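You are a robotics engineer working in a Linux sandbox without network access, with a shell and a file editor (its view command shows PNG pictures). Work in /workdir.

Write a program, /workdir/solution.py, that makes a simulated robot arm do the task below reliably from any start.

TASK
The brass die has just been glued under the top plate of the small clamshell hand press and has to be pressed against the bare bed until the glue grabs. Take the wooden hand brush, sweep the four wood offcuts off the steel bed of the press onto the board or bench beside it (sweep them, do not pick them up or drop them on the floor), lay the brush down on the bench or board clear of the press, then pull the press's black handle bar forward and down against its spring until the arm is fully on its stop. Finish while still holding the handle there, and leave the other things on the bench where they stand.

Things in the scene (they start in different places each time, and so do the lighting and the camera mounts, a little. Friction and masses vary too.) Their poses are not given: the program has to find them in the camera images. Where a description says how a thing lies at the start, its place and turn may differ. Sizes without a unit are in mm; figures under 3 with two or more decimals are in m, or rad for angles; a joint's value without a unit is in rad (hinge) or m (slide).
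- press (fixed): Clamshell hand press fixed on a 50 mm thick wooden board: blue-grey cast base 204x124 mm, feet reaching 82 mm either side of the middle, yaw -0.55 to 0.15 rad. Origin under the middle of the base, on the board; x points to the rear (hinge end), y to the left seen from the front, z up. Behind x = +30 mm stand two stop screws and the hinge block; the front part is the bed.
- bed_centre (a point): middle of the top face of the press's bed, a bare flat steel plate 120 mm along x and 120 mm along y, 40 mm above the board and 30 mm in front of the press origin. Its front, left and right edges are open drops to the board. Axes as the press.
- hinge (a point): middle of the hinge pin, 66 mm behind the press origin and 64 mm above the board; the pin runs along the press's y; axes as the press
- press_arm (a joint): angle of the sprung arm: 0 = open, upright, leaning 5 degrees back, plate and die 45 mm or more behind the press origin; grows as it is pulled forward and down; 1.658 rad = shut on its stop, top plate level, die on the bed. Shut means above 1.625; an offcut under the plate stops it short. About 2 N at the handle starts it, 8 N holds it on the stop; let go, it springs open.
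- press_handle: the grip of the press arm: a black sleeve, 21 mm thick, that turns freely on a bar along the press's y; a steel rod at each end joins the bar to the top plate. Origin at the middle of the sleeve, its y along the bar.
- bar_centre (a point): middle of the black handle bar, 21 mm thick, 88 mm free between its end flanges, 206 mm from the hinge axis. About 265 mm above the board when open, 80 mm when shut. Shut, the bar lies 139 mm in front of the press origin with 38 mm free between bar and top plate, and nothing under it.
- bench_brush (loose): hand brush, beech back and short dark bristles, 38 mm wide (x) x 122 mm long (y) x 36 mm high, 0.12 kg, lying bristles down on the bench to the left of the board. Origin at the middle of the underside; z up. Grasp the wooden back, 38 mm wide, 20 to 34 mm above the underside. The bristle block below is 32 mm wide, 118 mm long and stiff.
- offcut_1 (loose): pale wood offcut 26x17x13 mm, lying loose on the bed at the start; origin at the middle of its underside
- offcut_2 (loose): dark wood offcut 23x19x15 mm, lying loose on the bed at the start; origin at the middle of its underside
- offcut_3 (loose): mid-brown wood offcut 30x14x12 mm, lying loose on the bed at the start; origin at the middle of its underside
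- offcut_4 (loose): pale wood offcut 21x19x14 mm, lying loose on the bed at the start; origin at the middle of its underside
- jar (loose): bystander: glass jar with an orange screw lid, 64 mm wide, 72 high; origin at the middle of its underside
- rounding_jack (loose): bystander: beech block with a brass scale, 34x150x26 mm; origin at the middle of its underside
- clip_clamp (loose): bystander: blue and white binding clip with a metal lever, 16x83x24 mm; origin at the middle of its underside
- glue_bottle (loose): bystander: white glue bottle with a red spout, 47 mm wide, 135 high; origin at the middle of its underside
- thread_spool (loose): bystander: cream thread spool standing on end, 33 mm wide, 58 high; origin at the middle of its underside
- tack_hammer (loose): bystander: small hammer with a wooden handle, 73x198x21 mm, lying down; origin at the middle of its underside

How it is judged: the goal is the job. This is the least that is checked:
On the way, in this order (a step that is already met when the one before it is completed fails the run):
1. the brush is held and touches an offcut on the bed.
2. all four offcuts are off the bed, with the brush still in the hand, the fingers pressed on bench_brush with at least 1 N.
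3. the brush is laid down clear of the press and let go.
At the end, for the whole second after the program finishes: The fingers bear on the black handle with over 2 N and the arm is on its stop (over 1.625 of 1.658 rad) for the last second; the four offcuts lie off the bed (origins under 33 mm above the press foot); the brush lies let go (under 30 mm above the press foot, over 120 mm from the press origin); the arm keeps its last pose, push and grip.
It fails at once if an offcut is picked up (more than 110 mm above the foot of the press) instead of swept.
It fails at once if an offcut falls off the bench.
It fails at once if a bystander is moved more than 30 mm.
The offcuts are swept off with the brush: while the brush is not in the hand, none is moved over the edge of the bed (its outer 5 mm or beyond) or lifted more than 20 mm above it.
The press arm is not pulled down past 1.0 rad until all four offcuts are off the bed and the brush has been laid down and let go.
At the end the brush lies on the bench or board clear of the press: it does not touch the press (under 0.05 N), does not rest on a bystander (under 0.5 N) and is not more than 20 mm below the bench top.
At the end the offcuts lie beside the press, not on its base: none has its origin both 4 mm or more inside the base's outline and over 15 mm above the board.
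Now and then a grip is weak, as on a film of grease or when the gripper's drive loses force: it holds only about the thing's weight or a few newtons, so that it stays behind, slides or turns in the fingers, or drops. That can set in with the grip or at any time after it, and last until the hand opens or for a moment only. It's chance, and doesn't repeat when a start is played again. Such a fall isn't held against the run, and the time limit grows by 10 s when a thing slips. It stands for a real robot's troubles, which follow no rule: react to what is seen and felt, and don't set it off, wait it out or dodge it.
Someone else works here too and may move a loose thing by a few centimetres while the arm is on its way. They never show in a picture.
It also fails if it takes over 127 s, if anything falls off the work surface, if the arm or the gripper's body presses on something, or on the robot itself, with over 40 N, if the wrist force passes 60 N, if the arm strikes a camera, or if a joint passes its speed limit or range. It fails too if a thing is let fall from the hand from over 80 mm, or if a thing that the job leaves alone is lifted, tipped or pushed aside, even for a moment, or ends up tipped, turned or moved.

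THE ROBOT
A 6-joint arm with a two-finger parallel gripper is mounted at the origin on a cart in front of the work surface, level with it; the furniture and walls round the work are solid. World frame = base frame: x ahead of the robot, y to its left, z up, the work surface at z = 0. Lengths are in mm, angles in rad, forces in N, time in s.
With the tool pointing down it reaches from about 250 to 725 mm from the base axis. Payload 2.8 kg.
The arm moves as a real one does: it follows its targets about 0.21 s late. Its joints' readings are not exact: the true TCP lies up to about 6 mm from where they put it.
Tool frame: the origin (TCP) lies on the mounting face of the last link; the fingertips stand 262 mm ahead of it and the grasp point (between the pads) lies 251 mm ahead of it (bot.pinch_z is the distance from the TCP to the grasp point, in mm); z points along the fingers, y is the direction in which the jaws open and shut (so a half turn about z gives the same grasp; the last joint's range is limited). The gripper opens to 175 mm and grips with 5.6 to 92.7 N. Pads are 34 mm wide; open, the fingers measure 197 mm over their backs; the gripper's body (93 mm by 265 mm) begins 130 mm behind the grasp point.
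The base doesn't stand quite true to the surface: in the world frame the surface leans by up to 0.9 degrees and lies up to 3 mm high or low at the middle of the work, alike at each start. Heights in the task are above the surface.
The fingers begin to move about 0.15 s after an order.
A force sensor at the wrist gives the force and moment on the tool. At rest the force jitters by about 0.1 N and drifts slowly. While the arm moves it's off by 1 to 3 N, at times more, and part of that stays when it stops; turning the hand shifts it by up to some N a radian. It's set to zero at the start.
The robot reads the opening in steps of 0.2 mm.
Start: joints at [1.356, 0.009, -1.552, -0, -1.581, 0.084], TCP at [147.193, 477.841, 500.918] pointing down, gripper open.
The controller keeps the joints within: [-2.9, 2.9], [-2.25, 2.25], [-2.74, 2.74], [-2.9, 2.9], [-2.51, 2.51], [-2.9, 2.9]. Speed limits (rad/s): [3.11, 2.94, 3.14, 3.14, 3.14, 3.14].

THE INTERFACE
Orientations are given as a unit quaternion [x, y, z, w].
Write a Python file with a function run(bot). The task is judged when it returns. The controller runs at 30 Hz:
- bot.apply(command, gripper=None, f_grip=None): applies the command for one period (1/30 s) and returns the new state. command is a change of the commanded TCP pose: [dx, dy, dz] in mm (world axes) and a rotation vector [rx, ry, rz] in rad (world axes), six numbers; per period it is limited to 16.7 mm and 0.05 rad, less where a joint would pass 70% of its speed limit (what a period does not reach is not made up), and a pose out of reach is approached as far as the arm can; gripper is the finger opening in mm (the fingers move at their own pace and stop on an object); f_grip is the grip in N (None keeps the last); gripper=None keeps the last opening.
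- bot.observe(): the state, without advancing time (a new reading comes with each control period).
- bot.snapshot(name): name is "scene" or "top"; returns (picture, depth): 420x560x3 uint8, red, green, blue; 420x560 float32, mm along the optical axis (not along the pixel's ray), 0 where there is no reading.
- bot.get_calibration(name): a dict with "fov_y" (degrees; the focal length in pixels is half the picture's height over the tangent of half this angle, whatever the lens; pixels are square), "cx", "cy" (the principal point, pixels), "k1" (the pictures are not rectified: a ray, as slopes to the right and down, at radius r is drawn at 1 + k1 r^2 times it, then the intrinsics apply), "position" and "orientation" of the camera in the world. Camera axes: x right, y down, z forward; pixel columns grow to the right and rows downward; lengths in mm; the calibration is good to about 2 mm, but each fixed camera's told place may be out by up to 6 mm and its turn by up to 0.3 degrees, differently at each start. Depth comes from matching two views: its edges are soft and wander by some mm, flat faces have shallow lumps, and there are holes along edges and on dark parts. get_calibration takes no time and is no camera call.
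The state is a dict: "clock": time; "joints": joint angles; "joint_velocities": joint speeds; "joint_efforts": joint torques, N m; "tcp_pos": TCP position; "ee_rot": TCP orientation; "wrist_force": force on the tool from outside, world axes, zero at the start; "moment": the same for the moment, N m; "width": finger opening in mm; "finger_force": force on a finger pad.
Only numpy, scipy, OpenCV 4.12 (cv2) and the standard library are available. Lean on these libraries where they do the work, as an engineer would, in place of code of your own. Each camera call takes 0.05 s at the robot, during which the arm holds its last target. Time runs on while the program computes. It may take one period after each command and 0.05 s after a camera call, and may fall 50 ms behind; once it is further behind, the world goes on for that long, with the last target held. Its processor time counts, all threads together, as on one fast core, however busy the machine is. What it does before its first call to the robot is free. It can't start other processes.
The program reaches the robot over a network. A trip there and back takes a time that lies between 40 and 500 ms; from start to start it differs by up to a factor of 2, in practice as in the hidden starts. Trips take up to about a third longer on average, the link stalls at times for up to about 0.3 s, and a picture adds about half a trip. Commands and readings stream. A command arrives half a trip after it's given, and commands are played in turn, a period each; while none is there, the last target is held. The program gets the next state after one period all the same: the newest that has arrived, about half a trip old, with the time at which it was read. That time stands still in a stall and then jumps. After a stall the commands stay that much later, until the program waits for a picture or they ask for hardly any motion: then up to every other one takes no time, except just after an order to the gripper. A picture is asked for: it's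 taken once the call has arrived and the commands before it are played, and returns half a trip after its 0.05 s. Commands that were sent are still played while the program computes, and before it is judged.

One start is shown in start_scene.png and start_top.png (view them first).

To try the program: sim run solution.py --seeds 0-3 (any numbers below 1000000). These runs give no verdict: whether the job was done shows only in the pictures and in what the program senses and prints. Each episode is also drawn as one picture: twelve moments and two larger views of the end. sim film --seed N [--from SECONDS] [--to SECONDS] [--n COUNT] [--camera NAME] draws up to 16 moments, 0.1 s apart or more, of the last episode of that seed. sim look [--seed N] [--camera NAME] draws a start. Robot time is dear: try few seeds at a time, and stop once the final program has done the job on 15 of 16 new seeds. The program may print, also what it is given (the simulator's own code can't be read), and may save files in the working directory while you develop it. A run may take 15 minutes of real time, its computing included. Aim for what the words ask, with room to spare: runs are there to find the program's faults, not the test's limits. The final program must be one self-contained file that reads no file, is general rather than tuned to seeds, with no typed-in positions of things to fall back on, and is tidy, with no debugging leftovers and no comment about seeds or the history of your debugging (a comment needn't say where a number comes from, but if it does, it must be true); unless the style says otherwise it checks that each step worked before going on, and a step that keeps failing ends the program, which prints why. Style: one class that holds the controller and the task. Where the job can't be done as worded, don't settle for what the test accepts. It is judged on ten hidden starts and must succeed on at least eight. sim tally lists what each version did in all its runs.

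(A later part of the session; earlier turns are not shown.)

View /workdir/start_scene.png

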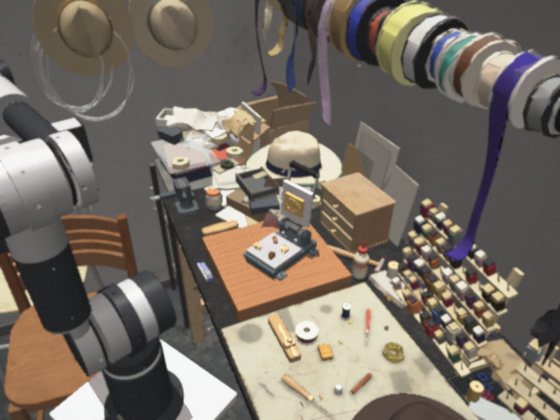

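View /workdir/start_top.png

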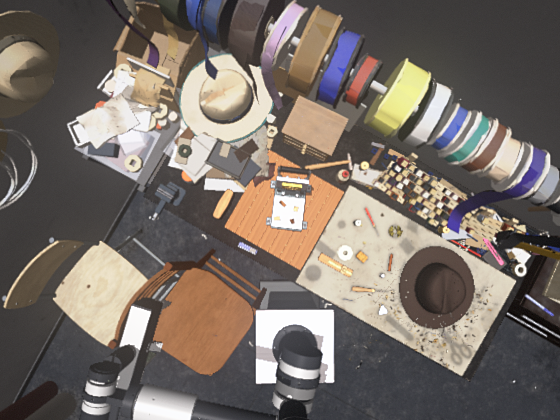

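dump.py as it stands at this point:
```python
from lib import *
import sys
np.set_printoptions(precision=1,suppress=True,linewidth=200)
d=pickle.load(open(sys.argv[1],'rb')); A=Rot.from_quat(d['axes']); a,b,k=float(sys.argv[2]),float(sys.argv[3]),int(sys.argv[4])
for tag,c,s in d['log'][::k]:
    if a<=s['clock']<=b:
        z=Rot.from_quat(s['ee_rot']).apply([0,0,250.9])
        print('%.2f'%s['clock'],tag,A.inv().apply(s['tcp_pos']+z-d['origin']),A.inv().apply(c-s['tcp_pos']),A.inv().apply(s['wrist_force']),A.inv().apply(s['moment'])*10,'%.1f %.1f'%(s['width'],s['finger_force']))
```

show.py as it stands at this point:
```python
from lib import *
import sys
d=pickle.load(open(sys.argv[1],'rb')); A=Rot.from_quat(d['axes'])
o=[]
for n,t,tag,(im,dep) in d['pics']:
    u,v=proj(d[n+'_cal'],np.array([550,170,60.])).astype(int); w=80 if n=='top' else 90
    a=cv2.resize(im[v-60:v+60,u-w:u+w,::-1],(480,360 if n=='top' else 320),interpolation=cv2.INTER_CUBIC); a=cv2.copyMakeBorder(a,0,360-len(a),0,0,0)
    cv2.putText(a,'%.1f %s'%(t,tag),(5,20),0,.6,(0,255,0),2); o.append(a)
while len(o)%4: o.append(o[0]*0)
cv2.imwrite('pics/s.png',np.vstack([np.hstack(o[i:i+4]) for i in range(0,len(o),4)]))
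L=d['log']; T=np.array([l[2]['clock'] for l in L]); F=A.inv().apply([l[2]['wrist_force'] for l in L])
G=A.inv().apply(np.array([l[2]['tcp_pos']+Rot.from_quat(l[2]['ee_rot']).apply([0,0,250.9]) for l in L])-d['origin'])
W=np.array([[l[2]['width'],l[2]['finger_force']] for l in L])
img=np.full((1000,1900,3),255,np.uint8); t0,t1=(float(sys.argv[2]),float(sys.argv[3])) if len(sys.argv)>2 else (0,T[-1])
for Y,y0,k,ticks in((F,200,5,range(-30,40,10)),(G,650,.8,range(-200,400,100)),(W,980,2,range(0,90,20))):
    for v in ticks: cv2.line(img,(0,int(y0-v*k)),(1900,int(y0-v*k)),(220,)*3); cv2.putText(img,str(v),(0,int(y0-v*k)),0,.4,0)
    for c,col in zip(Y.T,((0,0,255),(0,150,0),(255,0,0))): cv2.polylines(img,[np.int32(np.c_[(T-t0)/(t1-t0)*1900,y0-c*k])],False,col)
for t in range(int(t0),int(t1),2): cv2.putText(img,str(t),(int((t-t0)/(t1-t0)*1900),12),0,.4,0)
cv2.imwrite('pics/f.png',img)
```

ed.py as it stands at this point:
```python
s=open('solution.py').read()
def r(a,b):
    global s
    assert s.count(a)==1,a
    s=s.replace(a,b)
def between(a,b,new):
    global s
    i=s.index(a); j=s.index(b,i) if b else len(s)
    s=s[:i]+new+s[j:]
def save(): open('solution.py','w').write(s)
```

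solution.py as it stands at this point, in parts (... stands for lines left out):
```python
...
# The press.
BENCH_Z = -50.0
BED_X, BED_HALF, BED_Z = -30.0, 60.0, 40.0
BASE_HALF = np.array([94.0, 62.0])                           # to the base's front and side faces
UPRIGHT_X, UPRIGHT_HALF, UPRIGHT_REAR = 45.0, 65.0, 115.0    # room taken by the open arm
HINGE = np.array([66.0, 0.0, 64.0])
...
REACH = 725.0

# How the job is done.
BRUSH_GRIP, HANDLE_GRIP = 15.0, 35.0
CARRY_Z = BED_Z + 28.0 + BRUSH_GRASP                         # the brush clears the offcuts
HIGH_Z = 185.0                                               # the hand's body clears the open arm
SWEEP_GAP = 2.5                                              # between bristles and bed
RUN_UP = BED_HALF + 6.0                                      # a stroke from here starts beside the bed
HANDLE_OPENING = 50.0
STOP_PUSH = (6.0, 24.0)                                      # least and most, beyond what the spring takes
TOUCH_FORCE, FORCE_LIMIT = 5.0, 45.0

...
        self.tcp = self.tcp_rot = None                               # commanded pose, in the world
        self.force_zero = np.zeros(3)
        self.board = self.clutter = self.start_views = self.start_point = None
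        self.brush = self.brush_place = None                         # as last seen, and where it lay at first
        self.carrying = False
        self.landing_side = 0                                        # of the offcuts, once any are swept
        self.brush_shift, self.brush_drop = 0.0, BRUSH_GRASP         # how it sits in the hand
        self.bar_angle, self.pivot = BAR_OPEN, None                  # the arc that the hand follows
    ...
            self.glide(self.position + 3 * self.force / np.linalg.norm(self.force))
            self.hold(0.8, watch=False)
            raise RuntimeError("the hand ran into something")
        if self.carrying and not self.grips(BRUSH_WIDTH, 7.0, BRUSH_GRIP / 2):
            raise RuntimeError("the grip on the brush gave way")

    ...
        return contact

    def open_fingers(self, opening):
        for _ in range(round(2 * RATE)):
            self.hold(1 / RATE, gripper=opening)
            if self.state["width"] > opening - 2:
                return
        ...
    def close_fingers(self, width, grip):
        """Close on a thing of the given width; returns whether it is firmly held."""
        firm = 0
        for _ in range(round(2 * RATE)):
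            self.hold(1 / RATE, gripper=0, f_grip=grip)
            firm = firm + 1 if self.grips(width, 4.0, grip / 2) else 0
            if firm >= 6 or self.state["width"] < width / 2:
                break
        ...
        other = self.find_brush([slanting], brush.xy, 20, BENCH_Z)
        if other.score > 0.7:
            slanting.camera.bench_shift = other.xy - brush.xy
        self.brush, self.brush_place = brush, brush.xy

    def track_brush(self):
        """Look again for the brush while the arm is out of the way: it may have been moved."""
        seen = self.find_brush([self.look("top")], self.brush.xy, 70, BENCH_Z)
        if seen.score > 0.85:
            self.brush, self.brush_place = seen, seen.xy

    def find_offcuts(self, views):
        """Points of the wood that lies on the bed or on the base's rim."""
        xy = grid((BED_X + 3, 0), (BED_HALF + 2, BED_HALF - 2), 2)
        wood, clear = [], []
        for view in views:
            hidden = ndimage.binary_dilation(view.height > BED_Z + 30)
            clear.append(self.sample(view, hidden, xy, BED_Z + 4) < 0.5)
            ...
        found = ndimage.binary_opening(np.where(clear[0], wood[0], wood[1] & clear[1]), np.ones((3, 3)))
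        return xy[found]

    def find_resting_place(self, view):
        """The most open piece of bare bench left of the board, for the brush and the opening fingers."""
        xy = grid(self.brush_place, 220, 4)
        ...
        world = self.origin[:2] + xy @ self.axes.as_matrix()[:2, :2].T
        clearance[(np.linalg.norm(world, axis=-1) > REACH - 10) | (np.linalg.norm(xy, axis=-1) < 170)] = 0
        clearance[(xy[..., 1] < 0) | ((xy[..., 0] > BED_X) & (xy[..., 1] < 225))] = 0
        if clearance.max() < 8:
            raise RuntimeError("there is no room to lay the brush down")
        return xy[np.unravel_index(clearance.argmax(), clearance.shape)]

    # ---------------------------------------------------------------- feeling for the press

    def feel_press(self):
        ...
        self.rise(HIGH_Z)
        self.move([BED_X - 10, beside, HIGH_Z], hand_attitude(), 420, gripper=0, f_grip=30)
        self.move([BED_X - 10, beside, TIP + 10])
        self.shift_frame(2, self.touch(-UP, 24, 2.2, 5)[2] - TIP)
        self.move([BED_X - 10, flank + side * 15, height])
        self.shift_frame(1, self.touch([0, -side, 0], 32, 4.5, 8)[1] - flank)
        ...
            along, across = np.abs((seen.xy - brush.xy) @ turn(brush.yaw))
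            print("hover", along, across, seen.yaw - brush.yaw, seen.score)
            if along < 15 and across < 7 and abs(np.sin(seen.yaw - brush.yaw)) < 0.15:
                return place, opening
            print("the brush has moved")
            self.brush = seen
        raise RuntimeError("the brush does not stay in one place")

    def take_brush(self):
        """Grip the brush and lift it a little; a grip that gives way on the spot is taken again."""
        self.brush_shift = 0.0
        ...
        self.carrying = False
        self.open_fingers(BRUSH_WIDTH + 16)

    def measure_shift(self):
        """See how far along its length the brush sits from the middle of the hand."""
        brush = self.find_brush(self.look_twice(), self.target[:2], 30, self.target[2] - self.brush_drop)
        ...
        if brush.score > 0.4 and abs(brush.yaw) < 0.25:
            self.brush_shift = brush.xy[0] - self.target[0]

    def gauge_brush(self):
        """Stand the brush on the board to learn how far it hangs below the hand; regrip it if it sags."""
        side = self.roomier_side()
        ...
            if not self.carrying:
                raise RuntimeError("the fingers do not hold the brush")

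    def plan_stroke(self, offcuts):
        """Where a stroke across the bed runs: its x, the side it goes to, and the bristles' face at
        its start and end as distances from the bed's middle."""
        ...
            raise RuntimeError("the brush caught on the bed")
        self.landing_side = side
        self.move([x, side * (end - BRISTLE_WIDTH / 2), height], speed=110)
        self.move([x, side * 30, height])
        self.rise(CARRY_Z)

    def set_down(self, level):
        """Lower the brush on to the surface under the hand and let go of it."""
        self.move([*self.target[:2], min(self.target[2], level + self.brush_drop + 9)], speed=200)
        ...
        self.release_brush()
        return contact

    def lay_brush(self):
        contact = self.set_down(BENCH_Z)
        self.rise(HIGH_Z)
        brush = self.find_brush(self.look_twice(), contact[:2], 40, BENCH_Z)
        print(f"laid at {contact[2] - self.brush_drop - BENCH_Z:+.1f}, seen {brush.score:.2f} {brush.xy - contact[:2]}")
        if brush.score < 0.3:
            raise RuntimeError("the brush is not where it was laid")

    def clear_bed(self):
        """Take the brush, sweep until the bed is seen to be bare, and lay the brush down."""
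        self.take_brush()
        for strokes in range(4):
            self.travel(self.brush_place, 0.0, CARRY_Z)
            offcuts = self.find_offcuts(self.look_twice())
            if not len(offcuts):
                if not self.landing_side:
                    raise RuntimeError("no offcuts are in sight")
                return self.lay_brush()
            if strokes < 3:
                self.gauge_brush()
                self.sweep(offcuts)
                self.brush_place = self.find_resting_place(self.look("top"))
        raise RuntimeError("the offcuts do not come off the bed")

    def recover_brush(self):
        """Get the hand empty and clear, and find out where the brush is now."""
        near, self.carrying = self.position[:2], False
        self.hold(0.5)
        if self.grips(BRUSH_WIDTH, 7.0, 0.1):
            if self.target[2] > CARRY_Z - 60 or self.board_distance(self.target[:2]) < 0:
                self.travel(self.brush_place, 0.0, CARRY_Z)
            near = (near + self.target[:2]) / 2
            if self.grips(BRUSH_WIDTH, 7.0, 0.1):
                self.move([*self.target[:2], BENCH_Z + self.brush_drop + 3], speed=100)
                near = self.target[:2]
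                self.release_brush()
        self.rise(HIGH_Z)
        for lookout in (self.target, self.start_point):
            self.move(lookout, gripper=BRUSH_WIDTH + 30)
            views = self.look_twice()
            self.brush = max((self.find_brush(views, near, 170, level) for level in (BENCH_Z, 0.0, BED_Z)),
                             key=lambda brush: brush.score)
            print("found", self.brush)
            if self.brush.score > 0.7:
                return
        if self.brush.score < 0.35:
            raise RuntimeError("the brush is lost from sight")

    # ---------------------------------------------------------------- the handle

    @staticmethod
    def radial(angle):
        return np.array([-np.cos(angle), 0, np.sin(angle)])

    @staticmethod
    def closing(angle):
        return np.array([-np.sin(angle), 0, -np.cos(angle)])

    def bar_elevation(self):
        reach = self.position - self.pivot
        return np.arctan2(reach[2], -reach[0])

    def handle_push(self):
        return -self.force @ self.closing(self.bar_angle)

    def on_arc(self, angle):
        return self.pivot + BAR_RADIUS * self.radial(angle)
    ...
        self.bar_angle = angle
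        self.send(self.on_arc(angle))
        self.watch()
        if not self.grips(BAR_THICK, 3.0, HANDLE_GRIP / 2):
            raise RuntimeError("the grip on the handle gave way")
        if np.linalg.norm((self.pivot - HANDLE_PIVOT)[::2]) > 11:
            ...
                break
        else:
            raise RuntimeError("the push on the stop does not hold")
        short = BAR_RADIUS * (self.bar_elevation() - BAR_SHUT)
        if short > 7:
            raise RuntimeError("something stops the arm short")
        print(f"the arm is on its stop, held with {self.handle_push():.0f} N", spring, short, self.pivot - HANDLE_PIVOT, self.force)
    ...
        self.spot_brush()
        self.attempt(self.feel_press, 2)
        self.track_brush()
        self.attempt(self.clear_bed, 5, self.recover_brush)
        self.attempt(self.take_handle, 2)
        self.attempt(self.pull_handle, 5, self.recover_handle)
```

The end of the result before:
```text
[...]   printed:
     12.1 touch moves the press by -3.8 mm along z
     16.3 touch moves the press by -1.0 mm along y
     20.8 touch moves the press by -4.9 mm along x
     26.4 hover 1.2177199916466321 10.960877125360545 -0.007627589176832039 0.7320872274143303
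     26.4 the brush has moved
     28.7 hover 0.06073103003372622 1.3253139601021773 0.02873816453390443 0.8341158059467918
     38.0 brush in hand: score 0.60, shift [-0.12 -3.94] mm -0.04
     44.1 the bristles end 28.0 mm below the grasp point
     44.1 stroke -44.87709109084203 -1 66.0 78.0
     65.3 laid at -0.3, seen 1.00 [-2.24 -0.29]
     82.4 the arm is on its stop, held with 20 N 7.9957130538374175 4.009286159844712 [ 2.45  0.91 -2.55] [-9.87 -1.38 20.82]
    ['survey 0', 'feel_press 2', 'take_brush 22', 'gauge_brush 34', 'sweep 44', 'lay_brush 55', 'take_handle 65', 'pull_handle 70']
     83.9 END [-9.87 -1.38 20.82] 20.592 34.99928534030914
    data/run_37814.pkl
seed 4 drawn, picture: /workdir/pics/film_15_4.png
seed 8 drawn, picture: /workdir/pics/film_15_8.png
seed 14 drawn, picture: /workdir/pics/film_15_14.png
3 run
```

```bash
cd /workdir; python3 dump.py data/run_35194.pkl 54.5 57 5; python3 dump.py data/run_35194.pkl 66 75 12;echo; python3 dump.py data/run_35740.pkl 35 41 5; python3 show.py data/run_35740.pkl; cp pics/f.png pics/f2.png; python3 show.py data/run_35194.pkl
```

View /workdir/pics/s.png

View /workdir/pics/f2.png

```text
54.58 take_brush [-204.9  228.4  -22.7] [-0.1 -0.1 -0.9] [-1.1  3.   4.1] [-1.7  1.1 -0.3] 37.8 14.9
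54.74 take_brush [-204.9  228.4  -22.7] [-0.1 -0.1  4.7] [-1.3  2.8  5.6] [-2.3  1.5 -0.1] 37.8 14.9
54.93 take_brush [-204.9  228.4  -22.7] [-0.1 -0.1  4.7] [-1.5  2.8  5.5] [-2.3  1.4 -0.3] 37.8 14.9
55.11 take_brush [-204.9  228.4  -22.7] [-0.1 -0.1  4.7] [-1.2  3.4  5.2] [-0.8  1.  -0.1] 37.8 14.9
55.26  [-205.2  227.2  -22.6] [0.  0.4 4.6] [-0.8  3.7 -1. ] [ 1.1  0.3 -0.5] 37.8 14.9
55.42  [-205.2  227.1  -20.5] [ 0.   0.4 16.1] [-1.1  4.1 -1.4] [ 1.2  0.4 -0.3] 37.8 14.9
55.58  [-205.   227.9  -18.4] [-0.1  0.1 45.5] [-1.2  4.  -1.1] [1.1 0.5 0.3] 37.6 16.0
55.74  [-205.1  227.5  -15.1] [-0.   0.2 77.9] [-0.9  4.2 -2.4] [ 1.   0.4 -0.5] 37.8 10.3
55.89 recover_brush [-204.9  227.8    0.1] [-0.2  0.  88.7] [-1.4  3.4 -1. ] [ 1.2  0.1 -0.5] 10.6 0.0
56.10 recover_brush [-204.4  229.1   37.4] [-0.5 -0.4 51.3] [-0.9  4.3  0.9] [ 1.3  0.5 -0.4] 0.5 0.0
56.24 recover_brush [-204.3  228.8   60.5] [-0.5 -0.2 28.3] [-0.9  4.5 -0.2] [ 1.   0.4 -0.4] 0.5 0.0
56.30 recover_brush [-204.3  228.8   69.6] [-0.6 -0.2 19.2] [-1.5  3.7 -0.2] [ 0.9  0.4 -0.4] 0.5 0.0
56.57 recover_brush [-204.4  228.2   87.2] [-0.6  0.1 15.3] [-0.9  3.8  0.1] [ 1.1  0.4 -0.5] 0.5 0.0
56.77 recover_brush [-204.5  227.8   88.4] [-0.6  0.2 45.1] [-0.6  3.9 -0.2] [ 1.1  0.4 -0.4] 0.5 0.0
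56.91 recover_brush [-204.5  227.6   89.8] [-0.5  0.3 76.1] [-1.   3.9 -1.2] [ 1.1  0.4 -0.4] 0.5 0.0
66.22 lay_brush [-208.9  229.7   94.6] [  0.   -0.  -58.4] [-1.1  4.2 -1.2] [ 1.1  0.4 -0.6] 37.8 14.9
66.63 lay_brush [-209.   230.1   48.8] [  0.2  -0.2 -63.8] [-1.1  3.7 -1.2] [ 1.1  0.5 -0.5] 37.8 14.9
67.02 lay_brush [-209.5  229.4   -7. ] [ 0.5 -0.1 -8. ] [-0.8  3.5 -2.4] [ 0.9  0.5 -0.4] 37.8 14.9
67.43 lay_brush [-209.3  230.1  -13.7] [ 0.5 -0.3 -1.3] [-0.9  4.1 -1.3] [ 1.1  0.4 -0.5] 37.8 14.9
67.83 lay_brush [-209.4  229.9  -14.3] [ 0.5 -0.2 -1.3] [-0.9  3.9 -1.1] [ 0.9  0.3 -0.9] 37.8 15.5
68.23 lay_brush [-209.4  229.9  -14.4] [ 0.5 -0.2 -2.9] [-0.7  3.6  1.3] [-0.6  0.3 -0.6] 37.6 9.1
68.64 lay_brush [-208.9  229.9  -16.3] [ 0.  -0.1 -2.5] [-1.1  4.8  1.3] [ 2.7  0.5 -0.4] 37.8 9.1
69.01 lay_brush [-208.8  229.7  -17.7] [-0.  -0.  -2.7] [-1.1  4.7  1. ] [ 2.9  0.4 -0.4] 37.8 9.1
69.42 lay_brush [-208.9  229.7  -19.4] [ 0.  -0.  -2.7] [-0.6  4.6  1.1] [ 2.7  0.4 -0.5] 37.8 9.1
69.83 lay_brush [-208.9  229.7  -21.1] [ 0.  -0.  -2.6] [-0.9  4.6  1.3] [ 2.6  0.4 -0.5] 37.8 9.1
70.23 lay_brush [-208.9  229.7  -22.7] [ 0.  -0.  -2.7] [-0.9  4.3  1. ] [ 2.2  0.4 -0.5] 37.9 9.1
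70.61 lay_brush [-208.9  229.7  -24.2] [ 0.  -0.  -2.3] [-1.   4.2  1.1] [ 1.8  0.4 -0.4] 37.9 9.1
70.94 lay_brush [-208.7  229.6  -25.3] [-0.2  0.  -2.8] [-0.7  4.7  1. ] [ 2.3  0.4 -0.4] 37.9 9.1
71.36 lay_brush [-208.7  229.6  -26.6] [-0.1  0.  -2.8] [-0.9  4.4  1.1] [ 2.3  0.4 -0.3] 37.9 9.1
71.82 lay_brush [-208.7  229.6  -28.5] [-0.1  0.  -2.6] [-1.2  4.5  1.4] [ 2.4  0.6 -0.4] 37.9 9.1
72.20 lay_brush [-208.7  229.6  -29.9] [-0.1  0.  -2.8] [-1.3  4.4  1.2] [ 2.5  0.5 -0.6] 37.8 9.1
72.62 lay_brush [-208.7  229.6  -31.6] [-0.1  0.  -2.7] [-0.9  4.7  1.3] [ 2.5  0.4 -0.4] 37.8 9.1
73.03 lay_brush [-208.8  229.6  -33.2] [-0.1  0.  -2.3] [-0.5  4.2  1.1] [ 2.2  0.3 -0.5] 37.8 9.1
73.37 lay_brush [-208.8  229.6  -34.2] [-0.1  0.  -3. ] [-0.6  4.4  1.1] [ 2.   0.3 -0.4] 37.8 9.1
73.81 lay_brush [-208.8  229.6  -36.1] [-0.1  0.  -2.5] [-0.8  4.1  1.5] [ 1.6  0.4 -0.4] 37.6 9.1
74.23 recover_brush [-208.8  229.6  -37.7] [-0.1  0.  -1.3] [-1.1  4.1  1.3] [ 1.2  0.5 -0.5] 37.6 9.1
74.59 recover_brush [-208.8  229.6  -38.4] [-0.1  0.   5.7] [-1.1  3.9  1. ] [ 0.9  0.5 -0.4] 37.4 9.1

35.16 gauge_brush [-39.7 108.   94.6] [ -0.   -0.  -19.8] [ 0.2  0.5 -1.5] [-0.2  0.3 -0.1] 37.4 15.0
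35.30 gauge_brush [-39.7 108.   94.6] [ -0.   -0.  -42.8] [ 0.3  0.5 -1.6] [-0.1  0.5 -0.2] 37.4 15.0
35.42 gauge_brush [-39.4 108.2  94. ] [ -0.   -0.  -56.5] [ 0.2  0.5 -1.1] [-0.1  0.4 -0. ] 37.4 15.0
35.61 gauge_brush [-38.6 108.6  87.1] [  0.1  -0.  -50.1] [-0.3  0.4  0.3] [-0.1  0.5  0. ] 37.4 15.0
35.83 gauge_brush [-39.6 108.1  60.6] [  0.    0.  -23.6] [-0.4  1.1 -1.3] [-0.   0.5  0. ] 37.4 15.0
35.93 gauge_brush [-40.2 107.8  48.4] [  0.1   0.1 -11.4] [-0.5  0.8 -2.7] [-0.2  0.5  0.1] 37.4 15.0
36.16 gauge_brush [-39.8 108.1  39.2] [-0.  -0.  -2.2] [-0.2  0.8 -1.5] [-0.1  0.4 -0. ] 37.4 15.0
36.33 gauge_brush [-39.5 108.2  38.4] [-0.1 -0.1 -1.4] [-0.1  0.8 -1.4] [-0.   0.4  0. ] 37.4 15.0
36.50 gauge_brush [-39.6 108.2  37.9] [-0.  -0.1 -0.9] [-0.2  0.7 -1.7] [-0.2  0.4 -0.1] 37.4 15.0
36.64 gauge_brush [-39.6 108.2  37.8] [-0.  -0.1 -0.9] [-0.1  0.6 -1.5] [-0.2  0.5  0. ] 37.4 15.0
36.82 gauge_brush [-39.6 108.1  37.7] [-0.  -0.1 -1.6] [-0.1  0.6 -1.1] [-0.1  0.3 -0. ] 37.4 15.0
37.00 gauge_brush [-39.7 108.1  37.6] [-0.  -0.1 -2.3] [-0.   0.7 -1.1] [-0.   0.3 -0.1] 37.4 15.0
37.15 gauge_brush [-39.7 108.1  37.5] [-0.  -0.  -2.8] [ 0.2  0.5 -0.6] [-0.5  0.6  0. ] 37.4 15.0
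37.34 gauge_brush [-39.6 108.2  37. ] [-0.1 -0.1 -2.8] [0.7 0.2 1. ] [-1.2 -0.1  0.1] 37.4 15.0
37.51 gauge_brush [-39.4 108.2  36.5] [-0.1 -0.1 -2.8] [1.  0.1 3.3] [-1.5 -0.6  0.2] 37.4 15.0
37.68 gauge_brush [-39.3 108.3  36.2] [0.4 0.1 2.1] [-0.3 -0.2  9.1] [-2.1  3.   0.3] 37.6 15.0
37.77 gauge_brush [-39.3 108.3  36.1] [0.4 0.1 2.2] [-1.5  0.6 12.5] [-0.8  6.   0.2] 37.6 15.0
37.98 gauge_brush [-39.2 108.4  36.1] [0.4 0.1 2.3] [-2.7  0.8 16.6] [0.2 9.6 0.5] 37.6 15.0
38.17 gauge_brush [-39.4 108.3  35.9] [0.5 0.1 2.5] [-0.2  0.5 -1.2] [-0.3  0.8 -0. ] 48.4 0.0
38.33 gauge_brush [-39.9 108.   36.8] [0.4 0.1 1.1] [-0.1  0.3  0.1] [-0.1  0.5 -0. ] 53.8 0.0
38.48 gauge_brush [-39.5 108.2  37.7] [-0.4 -0.3 -9.8] [0.1 0.4 0.1] [-0.1  0.4  0. ] 54.0 0.0
38.68 gauge_brush [-39.4 108.3  38.1] [ -0.6  -0.4 -12.1] [-0.   0.5  0.3] [-0.   0.4 -0.1] 54.0 0.0
38.85 gauge_brush [-39.3 108.3  38.1] [ -0.6  -0.4 -12.1] [-0.8  0.1  0.2] [-0.3  1.1 -0.1] 54.0 0.0
39.02 gauge_brush [-38.6 108.7  33. ] [-0.5 -0.4 -7. ] [-0.1 -0.1 -0.6] [-0.2  0.5  0. ] 54.0 0.0
39.07 gauge_brush [-39.2 108.4  30.8] [-0.3 -0.2 -4.8] [ 0.3  0.1 -0.6] [-0.1  0.6 -0.1] 53.7 0.0
39.28 gauge_brush [-39.7 108.2  28.4] [-0.1 -0.1 -2.4] [-3.7  1.2 16. ] [ 1.4 10.2 -0.2] 37.8 15.0
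39.52 sweep [-39.4 108.2  27.1] [-0.1 -0.1 -1.1] [0.1 1.3 0.9] [ 1.3  0.2 -0.1] 37.8 10.1
39.68 sweep [-39.6 108.1  26.8] [-0.1 -0.  12. ] [0.5 1.1 1. ] [ 1.3  0.  -0.1] 37.8 10.1
39.84 sweep [-39.6 108.1  26.7] [-0. -0. 39.] [0.5 0.9 0.8] [ 1.2 -0.2 -0.2] 37.8 10.1
39.98 sweep [-39.7 108.1  26.6] [-0.  -0.  62.3] [0.4 0.9 0.6] [ 1.2 -0.2 -0.2] 37.8 10.1
40.18 sweep [-42.  106.8  33.7] [ 0.7 -0.2 60.3] [-1.   0.8 -3. ] [-0.2  0.9 -0. ] 37.8 10.1
40.33 recover_brush [-39.9 107.7  54.9] [  0.6 -13.9  39.1] [-0.7  1.3 -0.3] [-0.1  0.2 -0. ] 10.3 0.0
40.41 recover_brush [-39.  108.   68.4] [  0.3 -14.   25.6] [-0.2  0.3 -0.4] [-0.1  0.4 -0.1] 1.7 0.0
40.67 recover_brush [-39.1 106.   91.5] [  0.6 -11.9   2.5] [-1.1  1.2 -0.3] [0.8 1.4 0. ] 0.5 0.0
40.82 recover_brush [-37.7  98.8  95. ] [-0.5 -4.6 -0.4] [-0.3  0.2  0.1] [-0.8  0.2  0.1] 0.5 0.0
```

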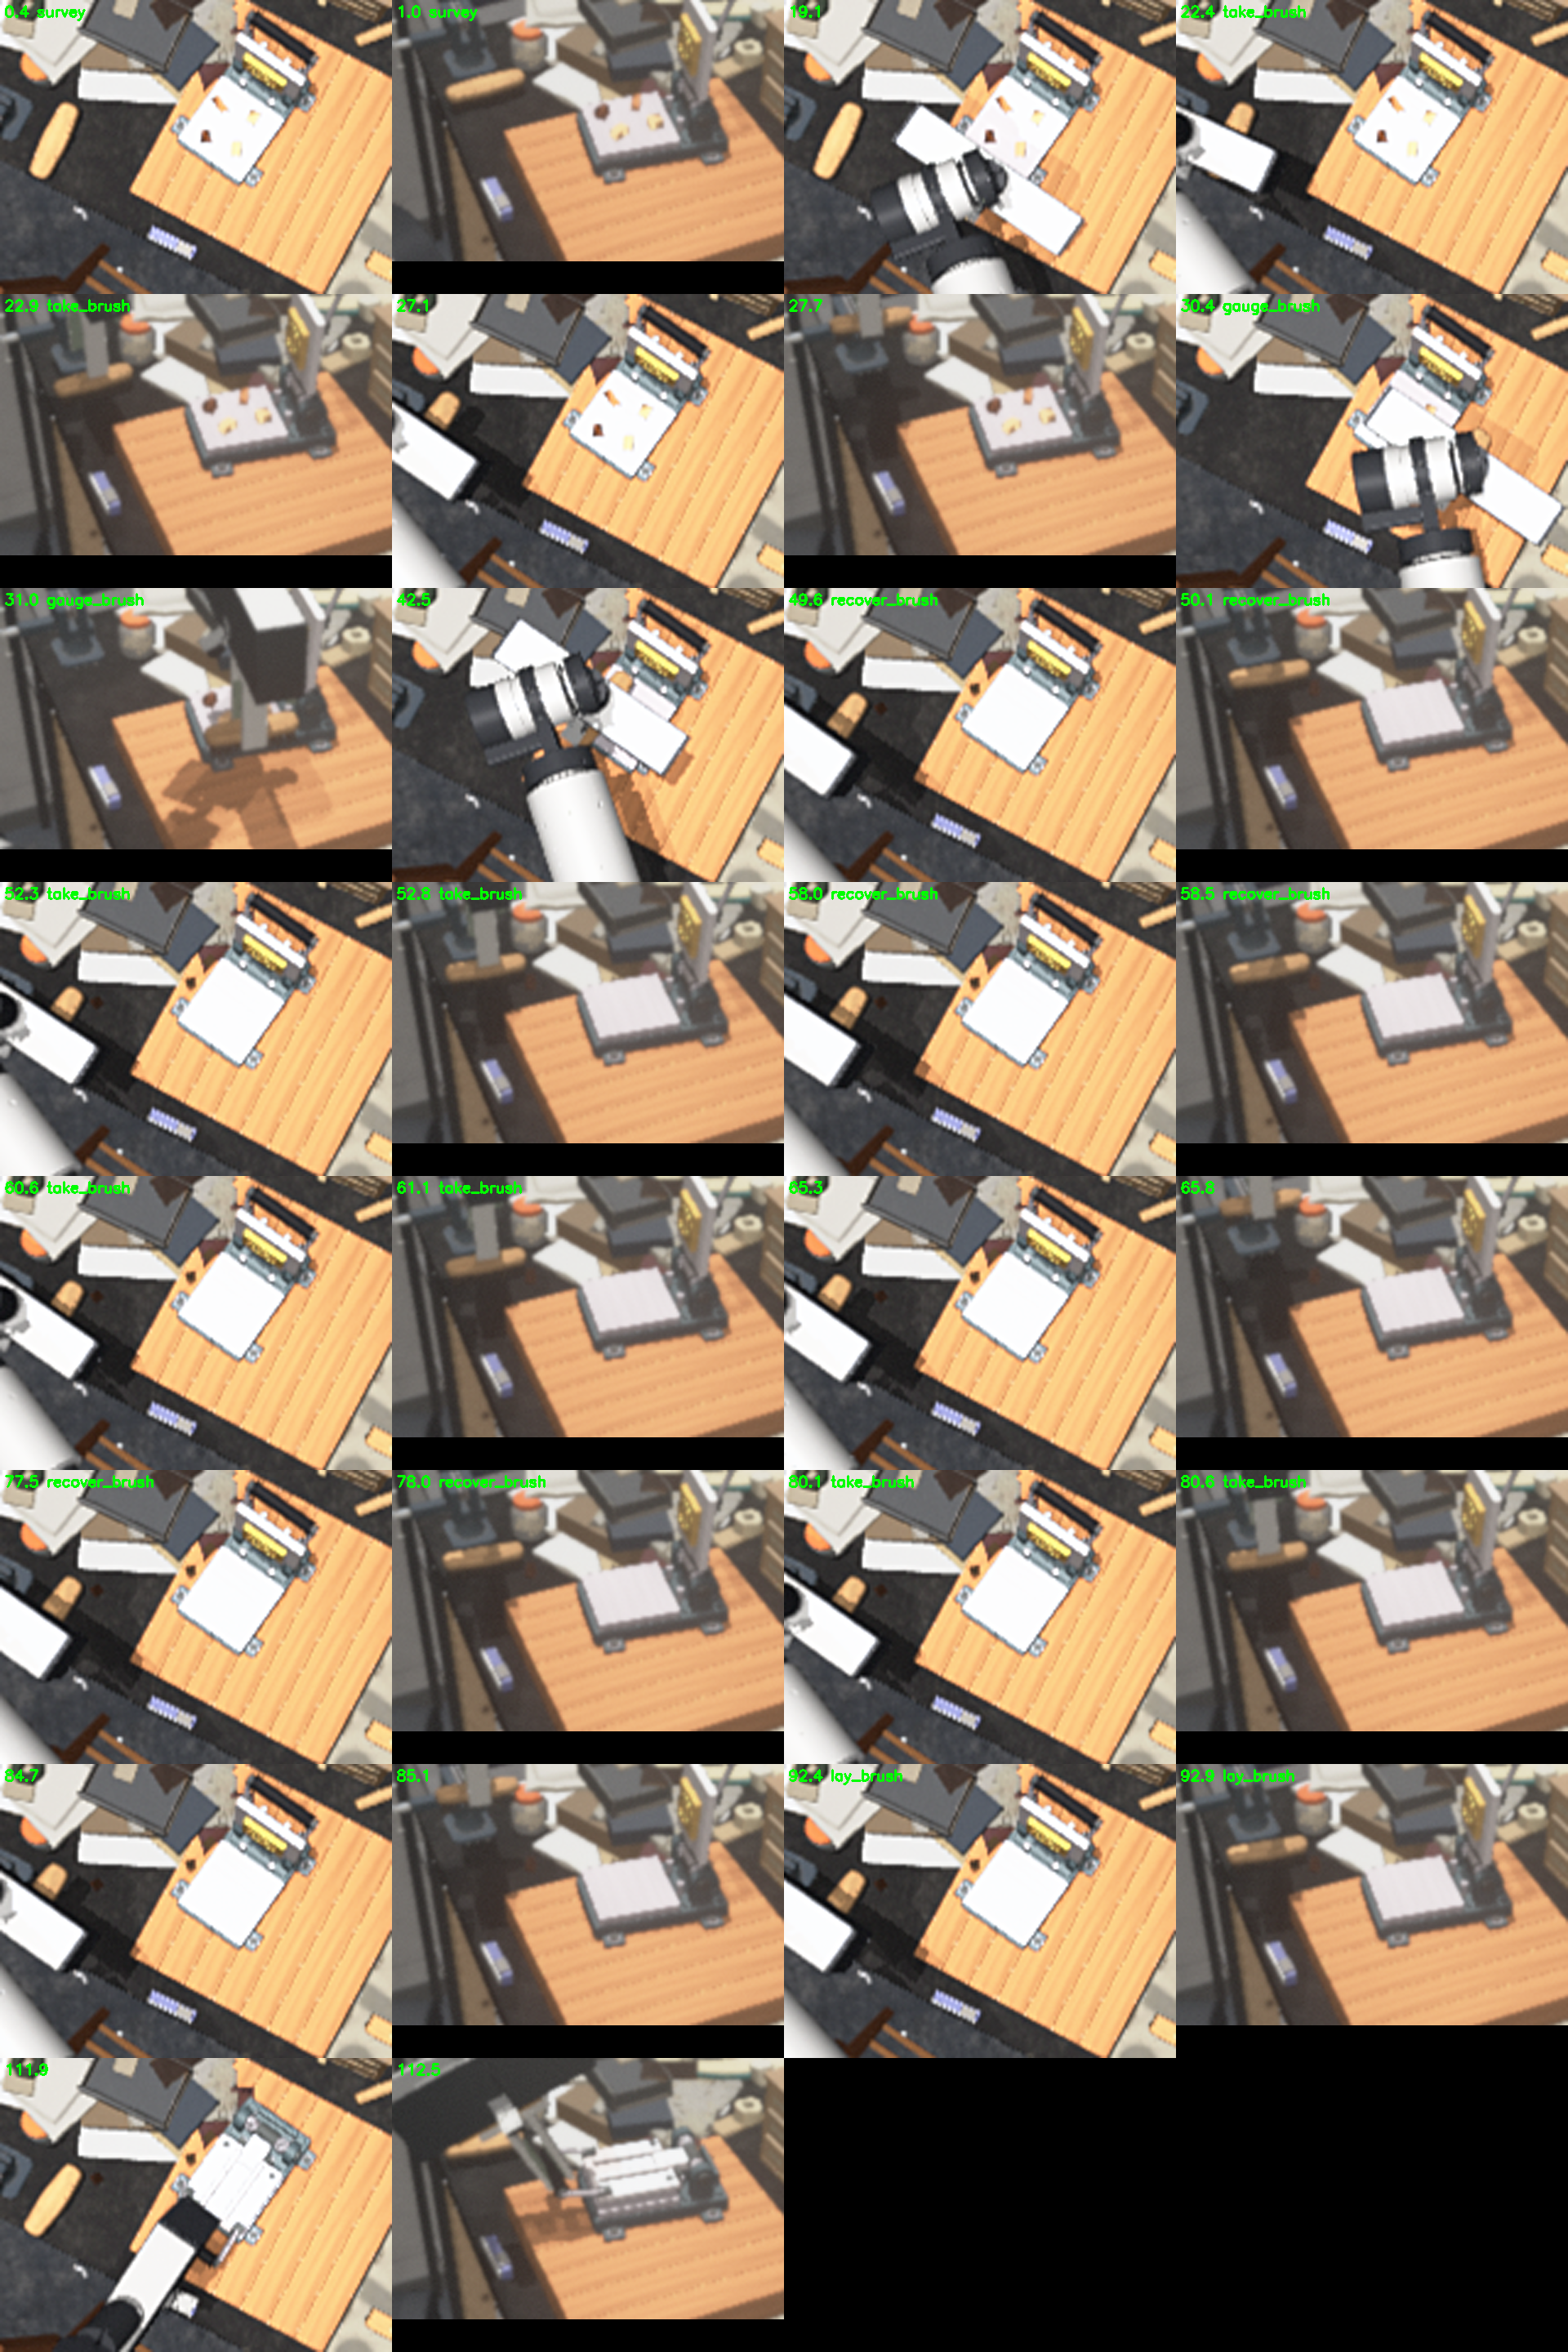

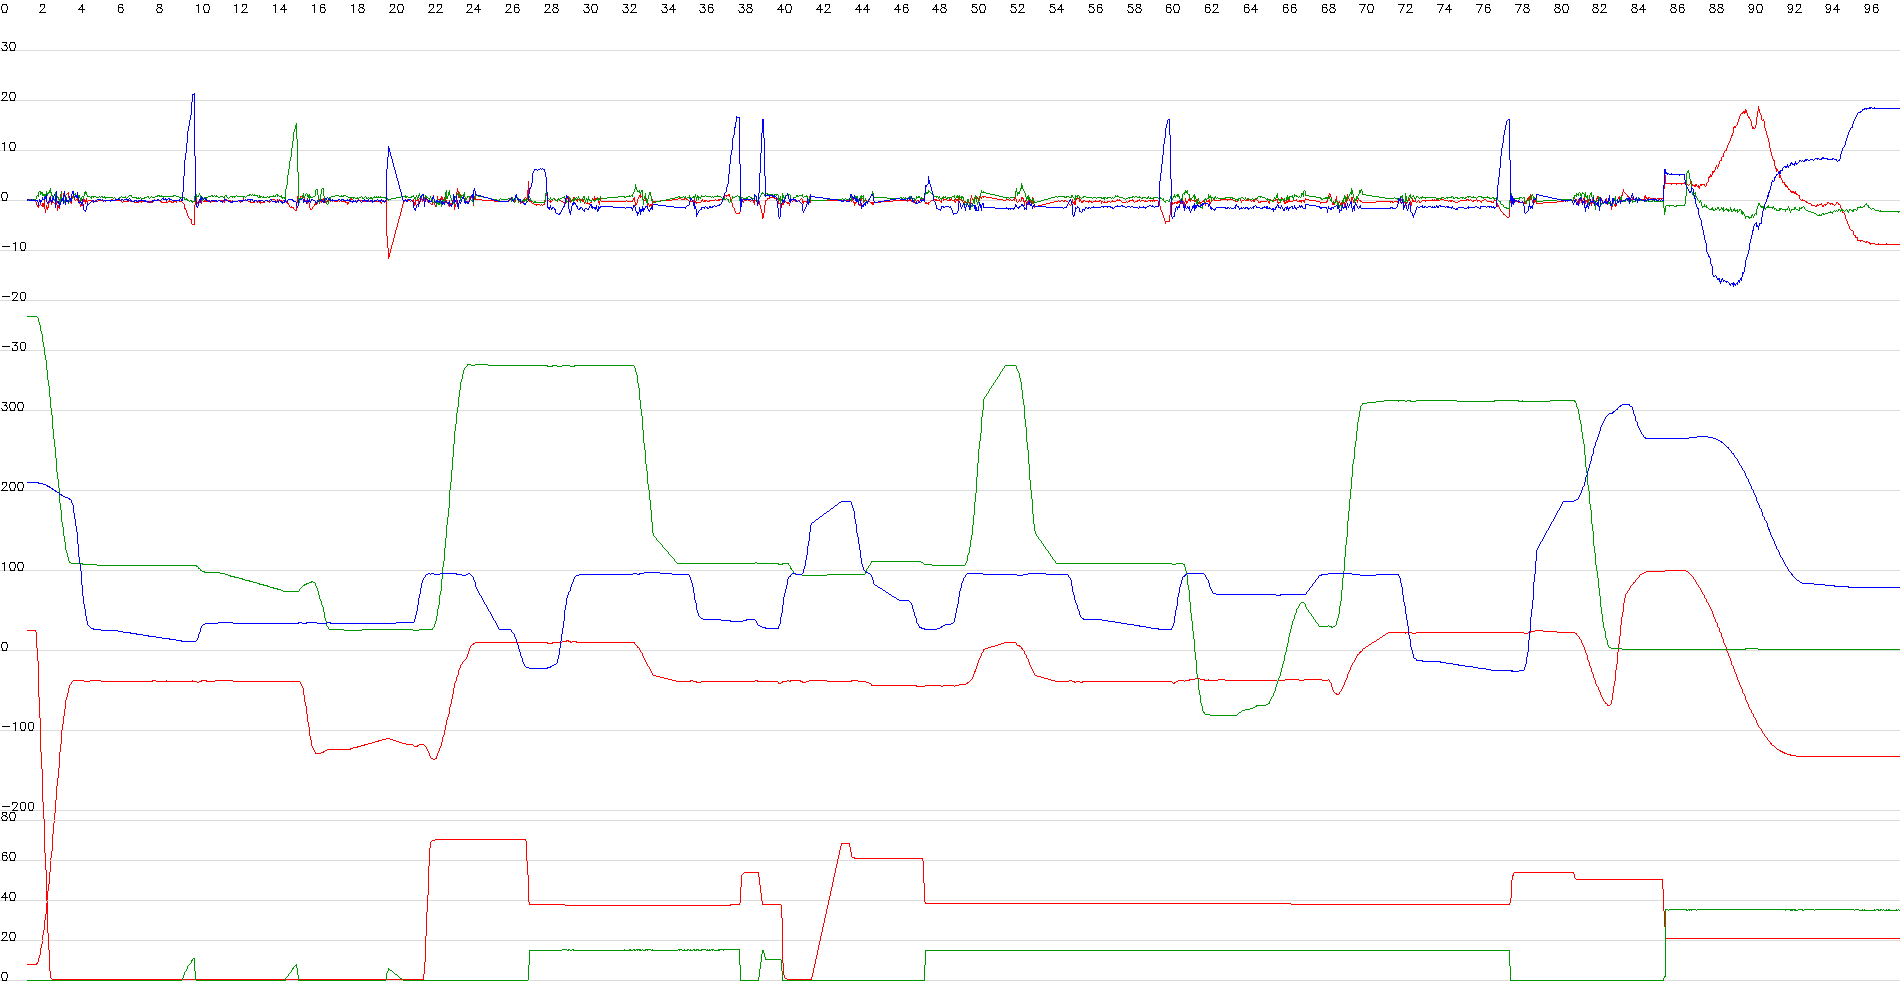

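```bash
cd /workdir; python3 - <<'E'
from ed import *
r("np.array([94.0, 62.0]) ","np.array([96.0, 62.0]) ")
r("BRUSH_GRIP, HANDLE_GRIP = 15.0, 35.0\n","BRUSH_GRIP, HANDLE_GRIP = 22.0, 35.0\nFIRM = 0.85                                                  # a grip below this share of its force is weak\n")
r("""        self.brush = self.brush_place = None                         # as last seen, and where it lay at first
        self.carrying = False
""","""        self.brush = self.resting_place = None                       # as last seen, and where it is to lie
        self.least_grip = None                                       # watched for while the brush is carried
        self.bed_clear = False
""")
r("if self.carrying and not self.grips(BRUSH_WIDTH, 7.0, BRUSH_GRIP / 2):","if self.least_grip is not None and not self.grips(BRUSH_WIDTH, 7.0, self.least_grip):")
r("self.grips(width, 4.0, grip / 2)","self.grips(width, 4.0, FIRM * grip)")
r("""        firm = 0
        for _ in range(round(2 * RATE)):""","""        self.hold(0.2)
        firm = 0
        for _ in range(round(1.6 * RATE)):""")
r("3.0, HANDLE_GRIP / 2)","3.0, FIRM * HANDLE_GRIP)")
r("self.brush, self.brush_place = brush, brush.xy","self.brush = brush")
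between("    def track_brush(","    def find_offcuts(",'''    def track_brush(self):
        """Look again for the brush, which may have been moved, and choose where to lay it later."""
        view = self.look("top")
        seen = self.find_brush([view], self.brush.xy, 70, BENCH_Z)
        if seen.score > 0.85:
            self.brush = seen
        self.choose_resting_place(view, self.brush)
        if self.resting_place is None:
            raise RuntimeError("there is no room to lay the brush down")

''')
between("    def find_resting_place(","        cost = ",'''    def choose_resting_place(self, view, brush=None):
        """Pick the most open piece of bare bench left of the board; where brush lies counts as bare."""
        xy = grid(brush.xy if brush else self.resting_place, 200, 4)
        height = np.nan_to_num(self.height_map(view, xy), nan=1000.0)
        flat = np.abs(ndimage.median_filter(height, 5) - BENCH_Z) < 8
        flat &= self.sample(view, view.warmth, xy, BENCH_Z + 8) < 0.2
        if brush:
            flat |= box_distance((xy - brush.xy) @ turn(brush.yaw), 0, (BRUSH_LENGTH / 2, BRUSH_WIDTH / 2)) < 14
        flat &= self.board_distance(xy) > 0
''')
between("        if clearance.max() < 8:","    # ---------------------------------------------------------------- feeling",'''        print("resting clearance", clearance.max())
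        if clearance.max() > 6:
            self.resting_place = xy[np.unravel_index(clearance.argmax(), clearance.shape)]

''')
r("self.touch(-UP, 24, 2.2, 5)","self.touch(-UP, 24, 2.6, 5)")
between("    def take_brush(","    def measure_shift(",'''    def grip_brush(self, grasp, opening):
        """Grip the brush and lift it a little; a grip that gives way on the spot is taken again."""
        around = self.target[:2]
        for _ in range(3):
            self.move([*around, grasp[2]], speed=100)
            self.move(grasp)
            if self.close_fingers(BRUSH_WIDTH, BRUSH_GRIP):
                self.move(grasp + 6 * UP)
                self.hold(0.4)
                if self.grips(BRUSH_WIDTH, 4.0, FIRM * BRUSH_GRIP):
                    self.least_grip, self.brush_drop = FIRM * BRUSH_GRIP, BRUSH_GRASP
                    return
            if not self.grips(BRUSH_WIDTH, 7.0, 0.1):
                break
            print("the grip on the brush is weak")
            self.move([*around, grasp[2] + 1])
            self.open_fingers(opening)
        raise RuntimeError("the fingers do not hold the brush")

    def take_brush(self):
        self.brush_shift = 0.0
        opening = self.hover_over_brush()
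        self.grip_brush(np.r_[self.brush.xy, self.brush.level + BRUSH_GRASP], opening)

    def lower_brush(self, level):
        """Lower the brush to a level; returns the height of the hand at the contact, if one is felt.

        The hand creeps from where its fingers could land on a brush that has just fallen out.
        """
        self.move([*self.target[:2], min(self.target[2], level + BRUSH_HEIGHT + TIP)], speed=200)
        contact = self.creep(-UP, max(self.target[2] - level - BRUSH_GRASP, 0) + 8, 3.4)
        if contact is None:
            return None
        self.glide(contact + 0.3 * UP)
        return contact[2] - level

    def release_brush(self):
        self.least_grip = None
        self.open_fingers(RELEASE_OPENING)

    def regrip_brush(self, level):
        self.release_brush()
        self.grip_brush(np.r_[self.target[:2], level + BRUSH_GRASP], RELEASE_OPENING)

''')
r("                return place, opening","                return opening")
r("HANDLE_OPENING = 50.0\n","RELEASE_OPENING, HANDLE_OPENING = BRUSH_WIDTH + 18, 50.0\n")
between("    def gauge_brush(","    def plan_stroke(",'''    def board_spot(self):
        """A place beside the press where the brush can stand, if possible where no offcuts will land."""
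        spot = np.array([BED_X - 10, -self.roomier_side() * 108])
        if self.bare_share(spot, (BRUSH_LENGTH / 2, 12)) < 0.9 or self.clutter_gap(spot, 0.0) < 15:
            spot[1] *= -1
        return spot

    def gauge_brush(self):
        """Learn how the brush sits in the hand, by sight and by standing it on the board."""
        spot = self.board_spot()
        self.travel(spot, 0.0, CARRY_Z)
        self.measure_shift()
        if spot[1] * self.landing_side > 0:                          # offcuts may lie under the brush
            return
        drop = self.lower_brush(0.0)
        print("drop", drop)
        if drop is None or abs(drop - BRUSH_GRASP) > 7:
            print("the brush has slid in the fingers")
            self.regrip_brush(0.0)
        else:
            self.brush_drop = drop

''')
between("    def set_down(","    # ---------------------------------------------------------------- the handle",'''    def lay_brush(self):
        """Set the brush on the bench under the hand, let go, and see that it lies there."""
        self.least_grip = 0.1
        print("lay", self.lower_brush(BENCH_Z), self.brush_drop)
        self.release_brush()
        self.rise(HIGH_Z)
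        self.brush = self.find_brush(self.look_twice(), self.target[:2], 40, BENCH_Z)
        print("laid", self.brush)
        if self.brush.score < 0.35:
            raise RuntimeError("the brush is not where it was laid")

    def clear_bed(self):
        """Take the brush, sweep until the bed is seen to be bare, and lay the brush down."""
        if self.least_grip is None:
            brush = self.brush
            if self.bed_clear and brush.level == BENCH_Z and brush.score > 0.85 and np.hypot(*brush.xy) > 170:
                return                                               # it slipped out while being laid down
            self.take_brush()
        for strokes in range(4):
            self.travel(self.resting_place, 0.0, CARRY_Z)
            offcuts = self.find_offcuts(self.look_twice())
            if not len(offcuts):
                if not self.landing_side:
                    raise RuntimeError("no offcuts are in sight")
                self.bed_clear = True
                return self.lay_brush()
            if strokes < 3:
                self.gauge_brush()
                self.sweep(offcuts)
                self.choose_resting_place(self.look("top"))
        raise RuntimeError("the offcuts do not come off the bed")

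    def recover_brush(self):
        """Set the brush down and grip it afresh if it is still in the hand, else find where it fell."""
        near, self.least_grip = self.position[:2], None
        self.hold(0.5)
        if self.grips(BRUSH_WIDTH, 20.0, 0.1):
            spot, level = self.board_spot(), 0.0
            if spot[1] * self.landing_side > 0 or \\
                    np.linalg.norm(spot - self.target[:2]) > np.linalg.norm(self.resting_place - self.target[:2]):
                spot, level = self.resting_place, BENCH_Z
            try:
                self.least_grip = 0.1
                if np.linalg.norm(spot - self.target[:2]) > 5 or abs(self.attitude.apply([1, 0, 0])[1]) > 0.05:
                    self.travel(spot, 0.0, CARRY_Z)
                self.lower_brush(level)
                return self.regrip_brush(level)
            except RuntimeError:
                near, self.least_grip = self.position[:2], None
                self.hold(0.5)
                if self.grips(BRUSH_WIDTH, 20.0, 0.1):
                    raise
        self.rise(HIGH_Z)
        for lookout in (self.target, self.start_point):
            self.move(lookout)
            views = self.look_twice()
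            self.brush = max((self.find_brush(views, near, 170, level) for level in (BENCH_Z, 0.0, BED_Z)),
                             key=lambda brush: brush.score)
            print("found", self.brush)
            if self.brush.score > 0.7:
                return
        if self.brush.score < 0.3:
            raise RuntimeError("the brush is lost from sight")

''')
r("""        self.move([x, side * 30, height])
        self.rise(CARRY_Z)
""","""        self.move([x, side * 30, height])
        self.rise(CARRY_Z)
        self.move([x, -30, CARRY_Z])                                 # out of the camera's view of the bench
""")
r("short = BAR_RADIUS * (self.bar_elevation() - BAR_SHUT)\n        if short > 7:","short = self.position[2] - HANDLE_PIVOT[2] - BAR_RADIUS * np.sin(BAR_SHUT)\n        if short > 7:")
r("self.attempt(self.clear_bed, 5,","self.attempt(self.clear_bed, 6,")
save()
E
grep -n "carrying\|brush_place\|set_down" solution.py; cat solution.py harness.txt > dev.py; sim run dev.py --seeds 11,17,28,3
```

```text
seed 11: ran (91.97 s, 1.08 s of it while the program computed)
  peaks (forces smoothed over 0.04 s; joint_speed as a share of its limit): {'wrist_N': 26.69, 'joint_speed': 0.39}
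  printed:
     10.4 touch moves the press by -2.8 mm along z
     15.5 touch moves the press by +5.9 mm along y
     22.0 touch moves the press by +6.4 mm along x
     22.8 resting clearance 20.0
     26.7 hover 7.99463459051246 18.253201965642887 0.4203064047784002 0.8818040435458786
     26.7 the brush has moved
     29.3 hover 2.003513329491196 20.262499645202087 -0.3561933864471025 0.7328125
     29.3 the brush has moved
     31.5 hover 0.9088215472040789 3.319099912872632 -0.0349111090614187 0.80248833592535
     40.7 brush in hand: score 0.69, shift [ 1.58 -2.33] mm -0.03
     47.1 drop 27.538961960649313
     47.1 stroke -43.57792510418404 -1 66.0 78.0
     55.8 resting clearance 20.0
     65.9 lay 26.539294867832176 27.538961960649313
     69.4 laid namespace(xy=array([-147.58,  235.25]), yaw=np.float64(0.07410529508283203), level=-50.0, score=np.float64(0.9968798751950078))
     87.5 the arm is on its stop, held with 18 N 7.860178434805439 -0.37002045243515447 [0.98 2.37 0.28] [-4.74 -2.24 18.74]
    ['survey 0', 'feel_press 2', 'take_brush 23', 'gauge_brush 37', 'sweep 47', 'lay_brush 59', 'take_handle 69', 'pull_handle 74']
     89.0 END [-4.74 -2.24 18.74] 20.592 34.98580276966095
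    data/run_37597.pkl
seed 17: stopped at 23.69 s: the force at the wrist passed 60 N (23.69 s, 0.53 s of it while the program computed)
  peaks (forces smoothed over 0.04 s; joint_speed as a share of its limit): {'wrist_N': 60.29, 'joint_speed': 0.43}
  printed:
      7.6 touch moves the press by +7.3 mm along z
     11.6 touch moves the press by -2.9 mm along y
     19.5 touch moves the press by +12.6 mm along x
     20.2 resting clearance 30.463093
    ['survey 0', 'feel_press 2', 'take_brush 20']
seed 28: stopped at 127.01 s: out of time (127.01 s, 0.88 s of it while the program computed)
  peaks (forces smoothed over 0.04 s; joint_speed as a share of its limit): {'wrist_N': 40.06, 'joint_speed': 0.42}
  printed:
      7.4 touch moves the press by +8.0 mm along z
     11.0 touch moves the press by -4.2 mm along y
     18.8 touch moves the press by +14.2 mm along x
     19.6 resting clearance 12.649111
     23.8 hover 4.582105631678093 3.657162801197994 0.09140007712699649 0.9781931464174456
     33.0 brush in hand: score 0.69, shift [ 6.37 -2.18] mm -0.03
     39.2 drop 28.645234674499964
     39.2 stroke -43.37202886381497 -1 44.0 78.0
     49.9 resting clearance 21.540659
     59.6 lay 27.04211193814664 28.645234674499964
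     63.2 laid namespace(xy=array([-205.22,  178.41]), yaw=np.float64(0.019552391422705373), level=-50.0, score=np.float64(0.9861538461538462))
     75.6 pull_handle: the handle slides in the fingers
     89.9 pull_handle: the stop was not felt
    105.2 pull_handle: the stop was not felt
    120.4 pull_handle: the stop was not felt
    ['survey 0', 'feel_press 2', 'take_brush 20', 'gauge_brush 29', 'sweep 39', 'lay_brush 53', 'take_handle 63', 'pull_handle 68', 'recover_handle 76', 'pull_handle 77', 'recover_handle 90', 'pull_handle 93', 'recover_handle 105', 'pull_handle 108', 'recover_handle 120', 'pull_handle 123']
seed 3: ran (76.63 s, 0.94 s of it while the program computed)
  peaks (forces smoothed over 0.04 s; joint_speed as a share of its limit): {'wrist_N': 24.2, 'joint_speed': 0.45}; upsets: ['bench_brush was moved 25 mm at 3.8 s']
  printed:
      8.5 touch moves the press by -2.3 mm along z
     12.5 touch moves the press by -2.5 mm along y
     17.2 touch moves the press by -2.0 mm along x
     17.8 resting clearance 24.0
     21.8 hover 3.843327865356202 4.824491053261457 0.09426686498524983 0.8633540372670808
     29.5 brush in hand: score 0.62, shift [ 0.71 -1.62] mm 0.01
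     34.8 drop 27.414466744666186
     34.8 stroke -42.71452212525077 1 66.0 78.0
     43.2 resting clearance 25.298222
     51.7 lay 27.118572177701846 27.414466744666186
     54.7 laid namespace(xy=array([-69.32, 320.04]), yaw=np.float64(0.0373981855072385), level=-50.0, score=np.float64(1.0))
     72.6 the arm is on its stop, held with 19 N 7.842129802890849 1.068339081041218 [ 0.41  2.67 -0.2 ] [-8.97 -1.93 19.28]
    ['survey 0', 'feel_press 1', 'take_brush 18', 'gauge_brush 27', 'sweep 35', 'lay_brush 46', 'take_handle 55', 'pull_handle 59']
     74.1 END [-8.97 -1.93 19.28] 20.592 34.99183773994446
    data/run_35829.pkl
seed 3 drawn, picture: /workdir/pics/film_19_3.png
seed 11 drawn, picture: /workdir/pics/film_19_11.png
seed 17 drawn, picture: /workdir/pics/film_19_17.png
seed 28 drawn, picture: /workdir/pics/film_19_28.png
4 run
```

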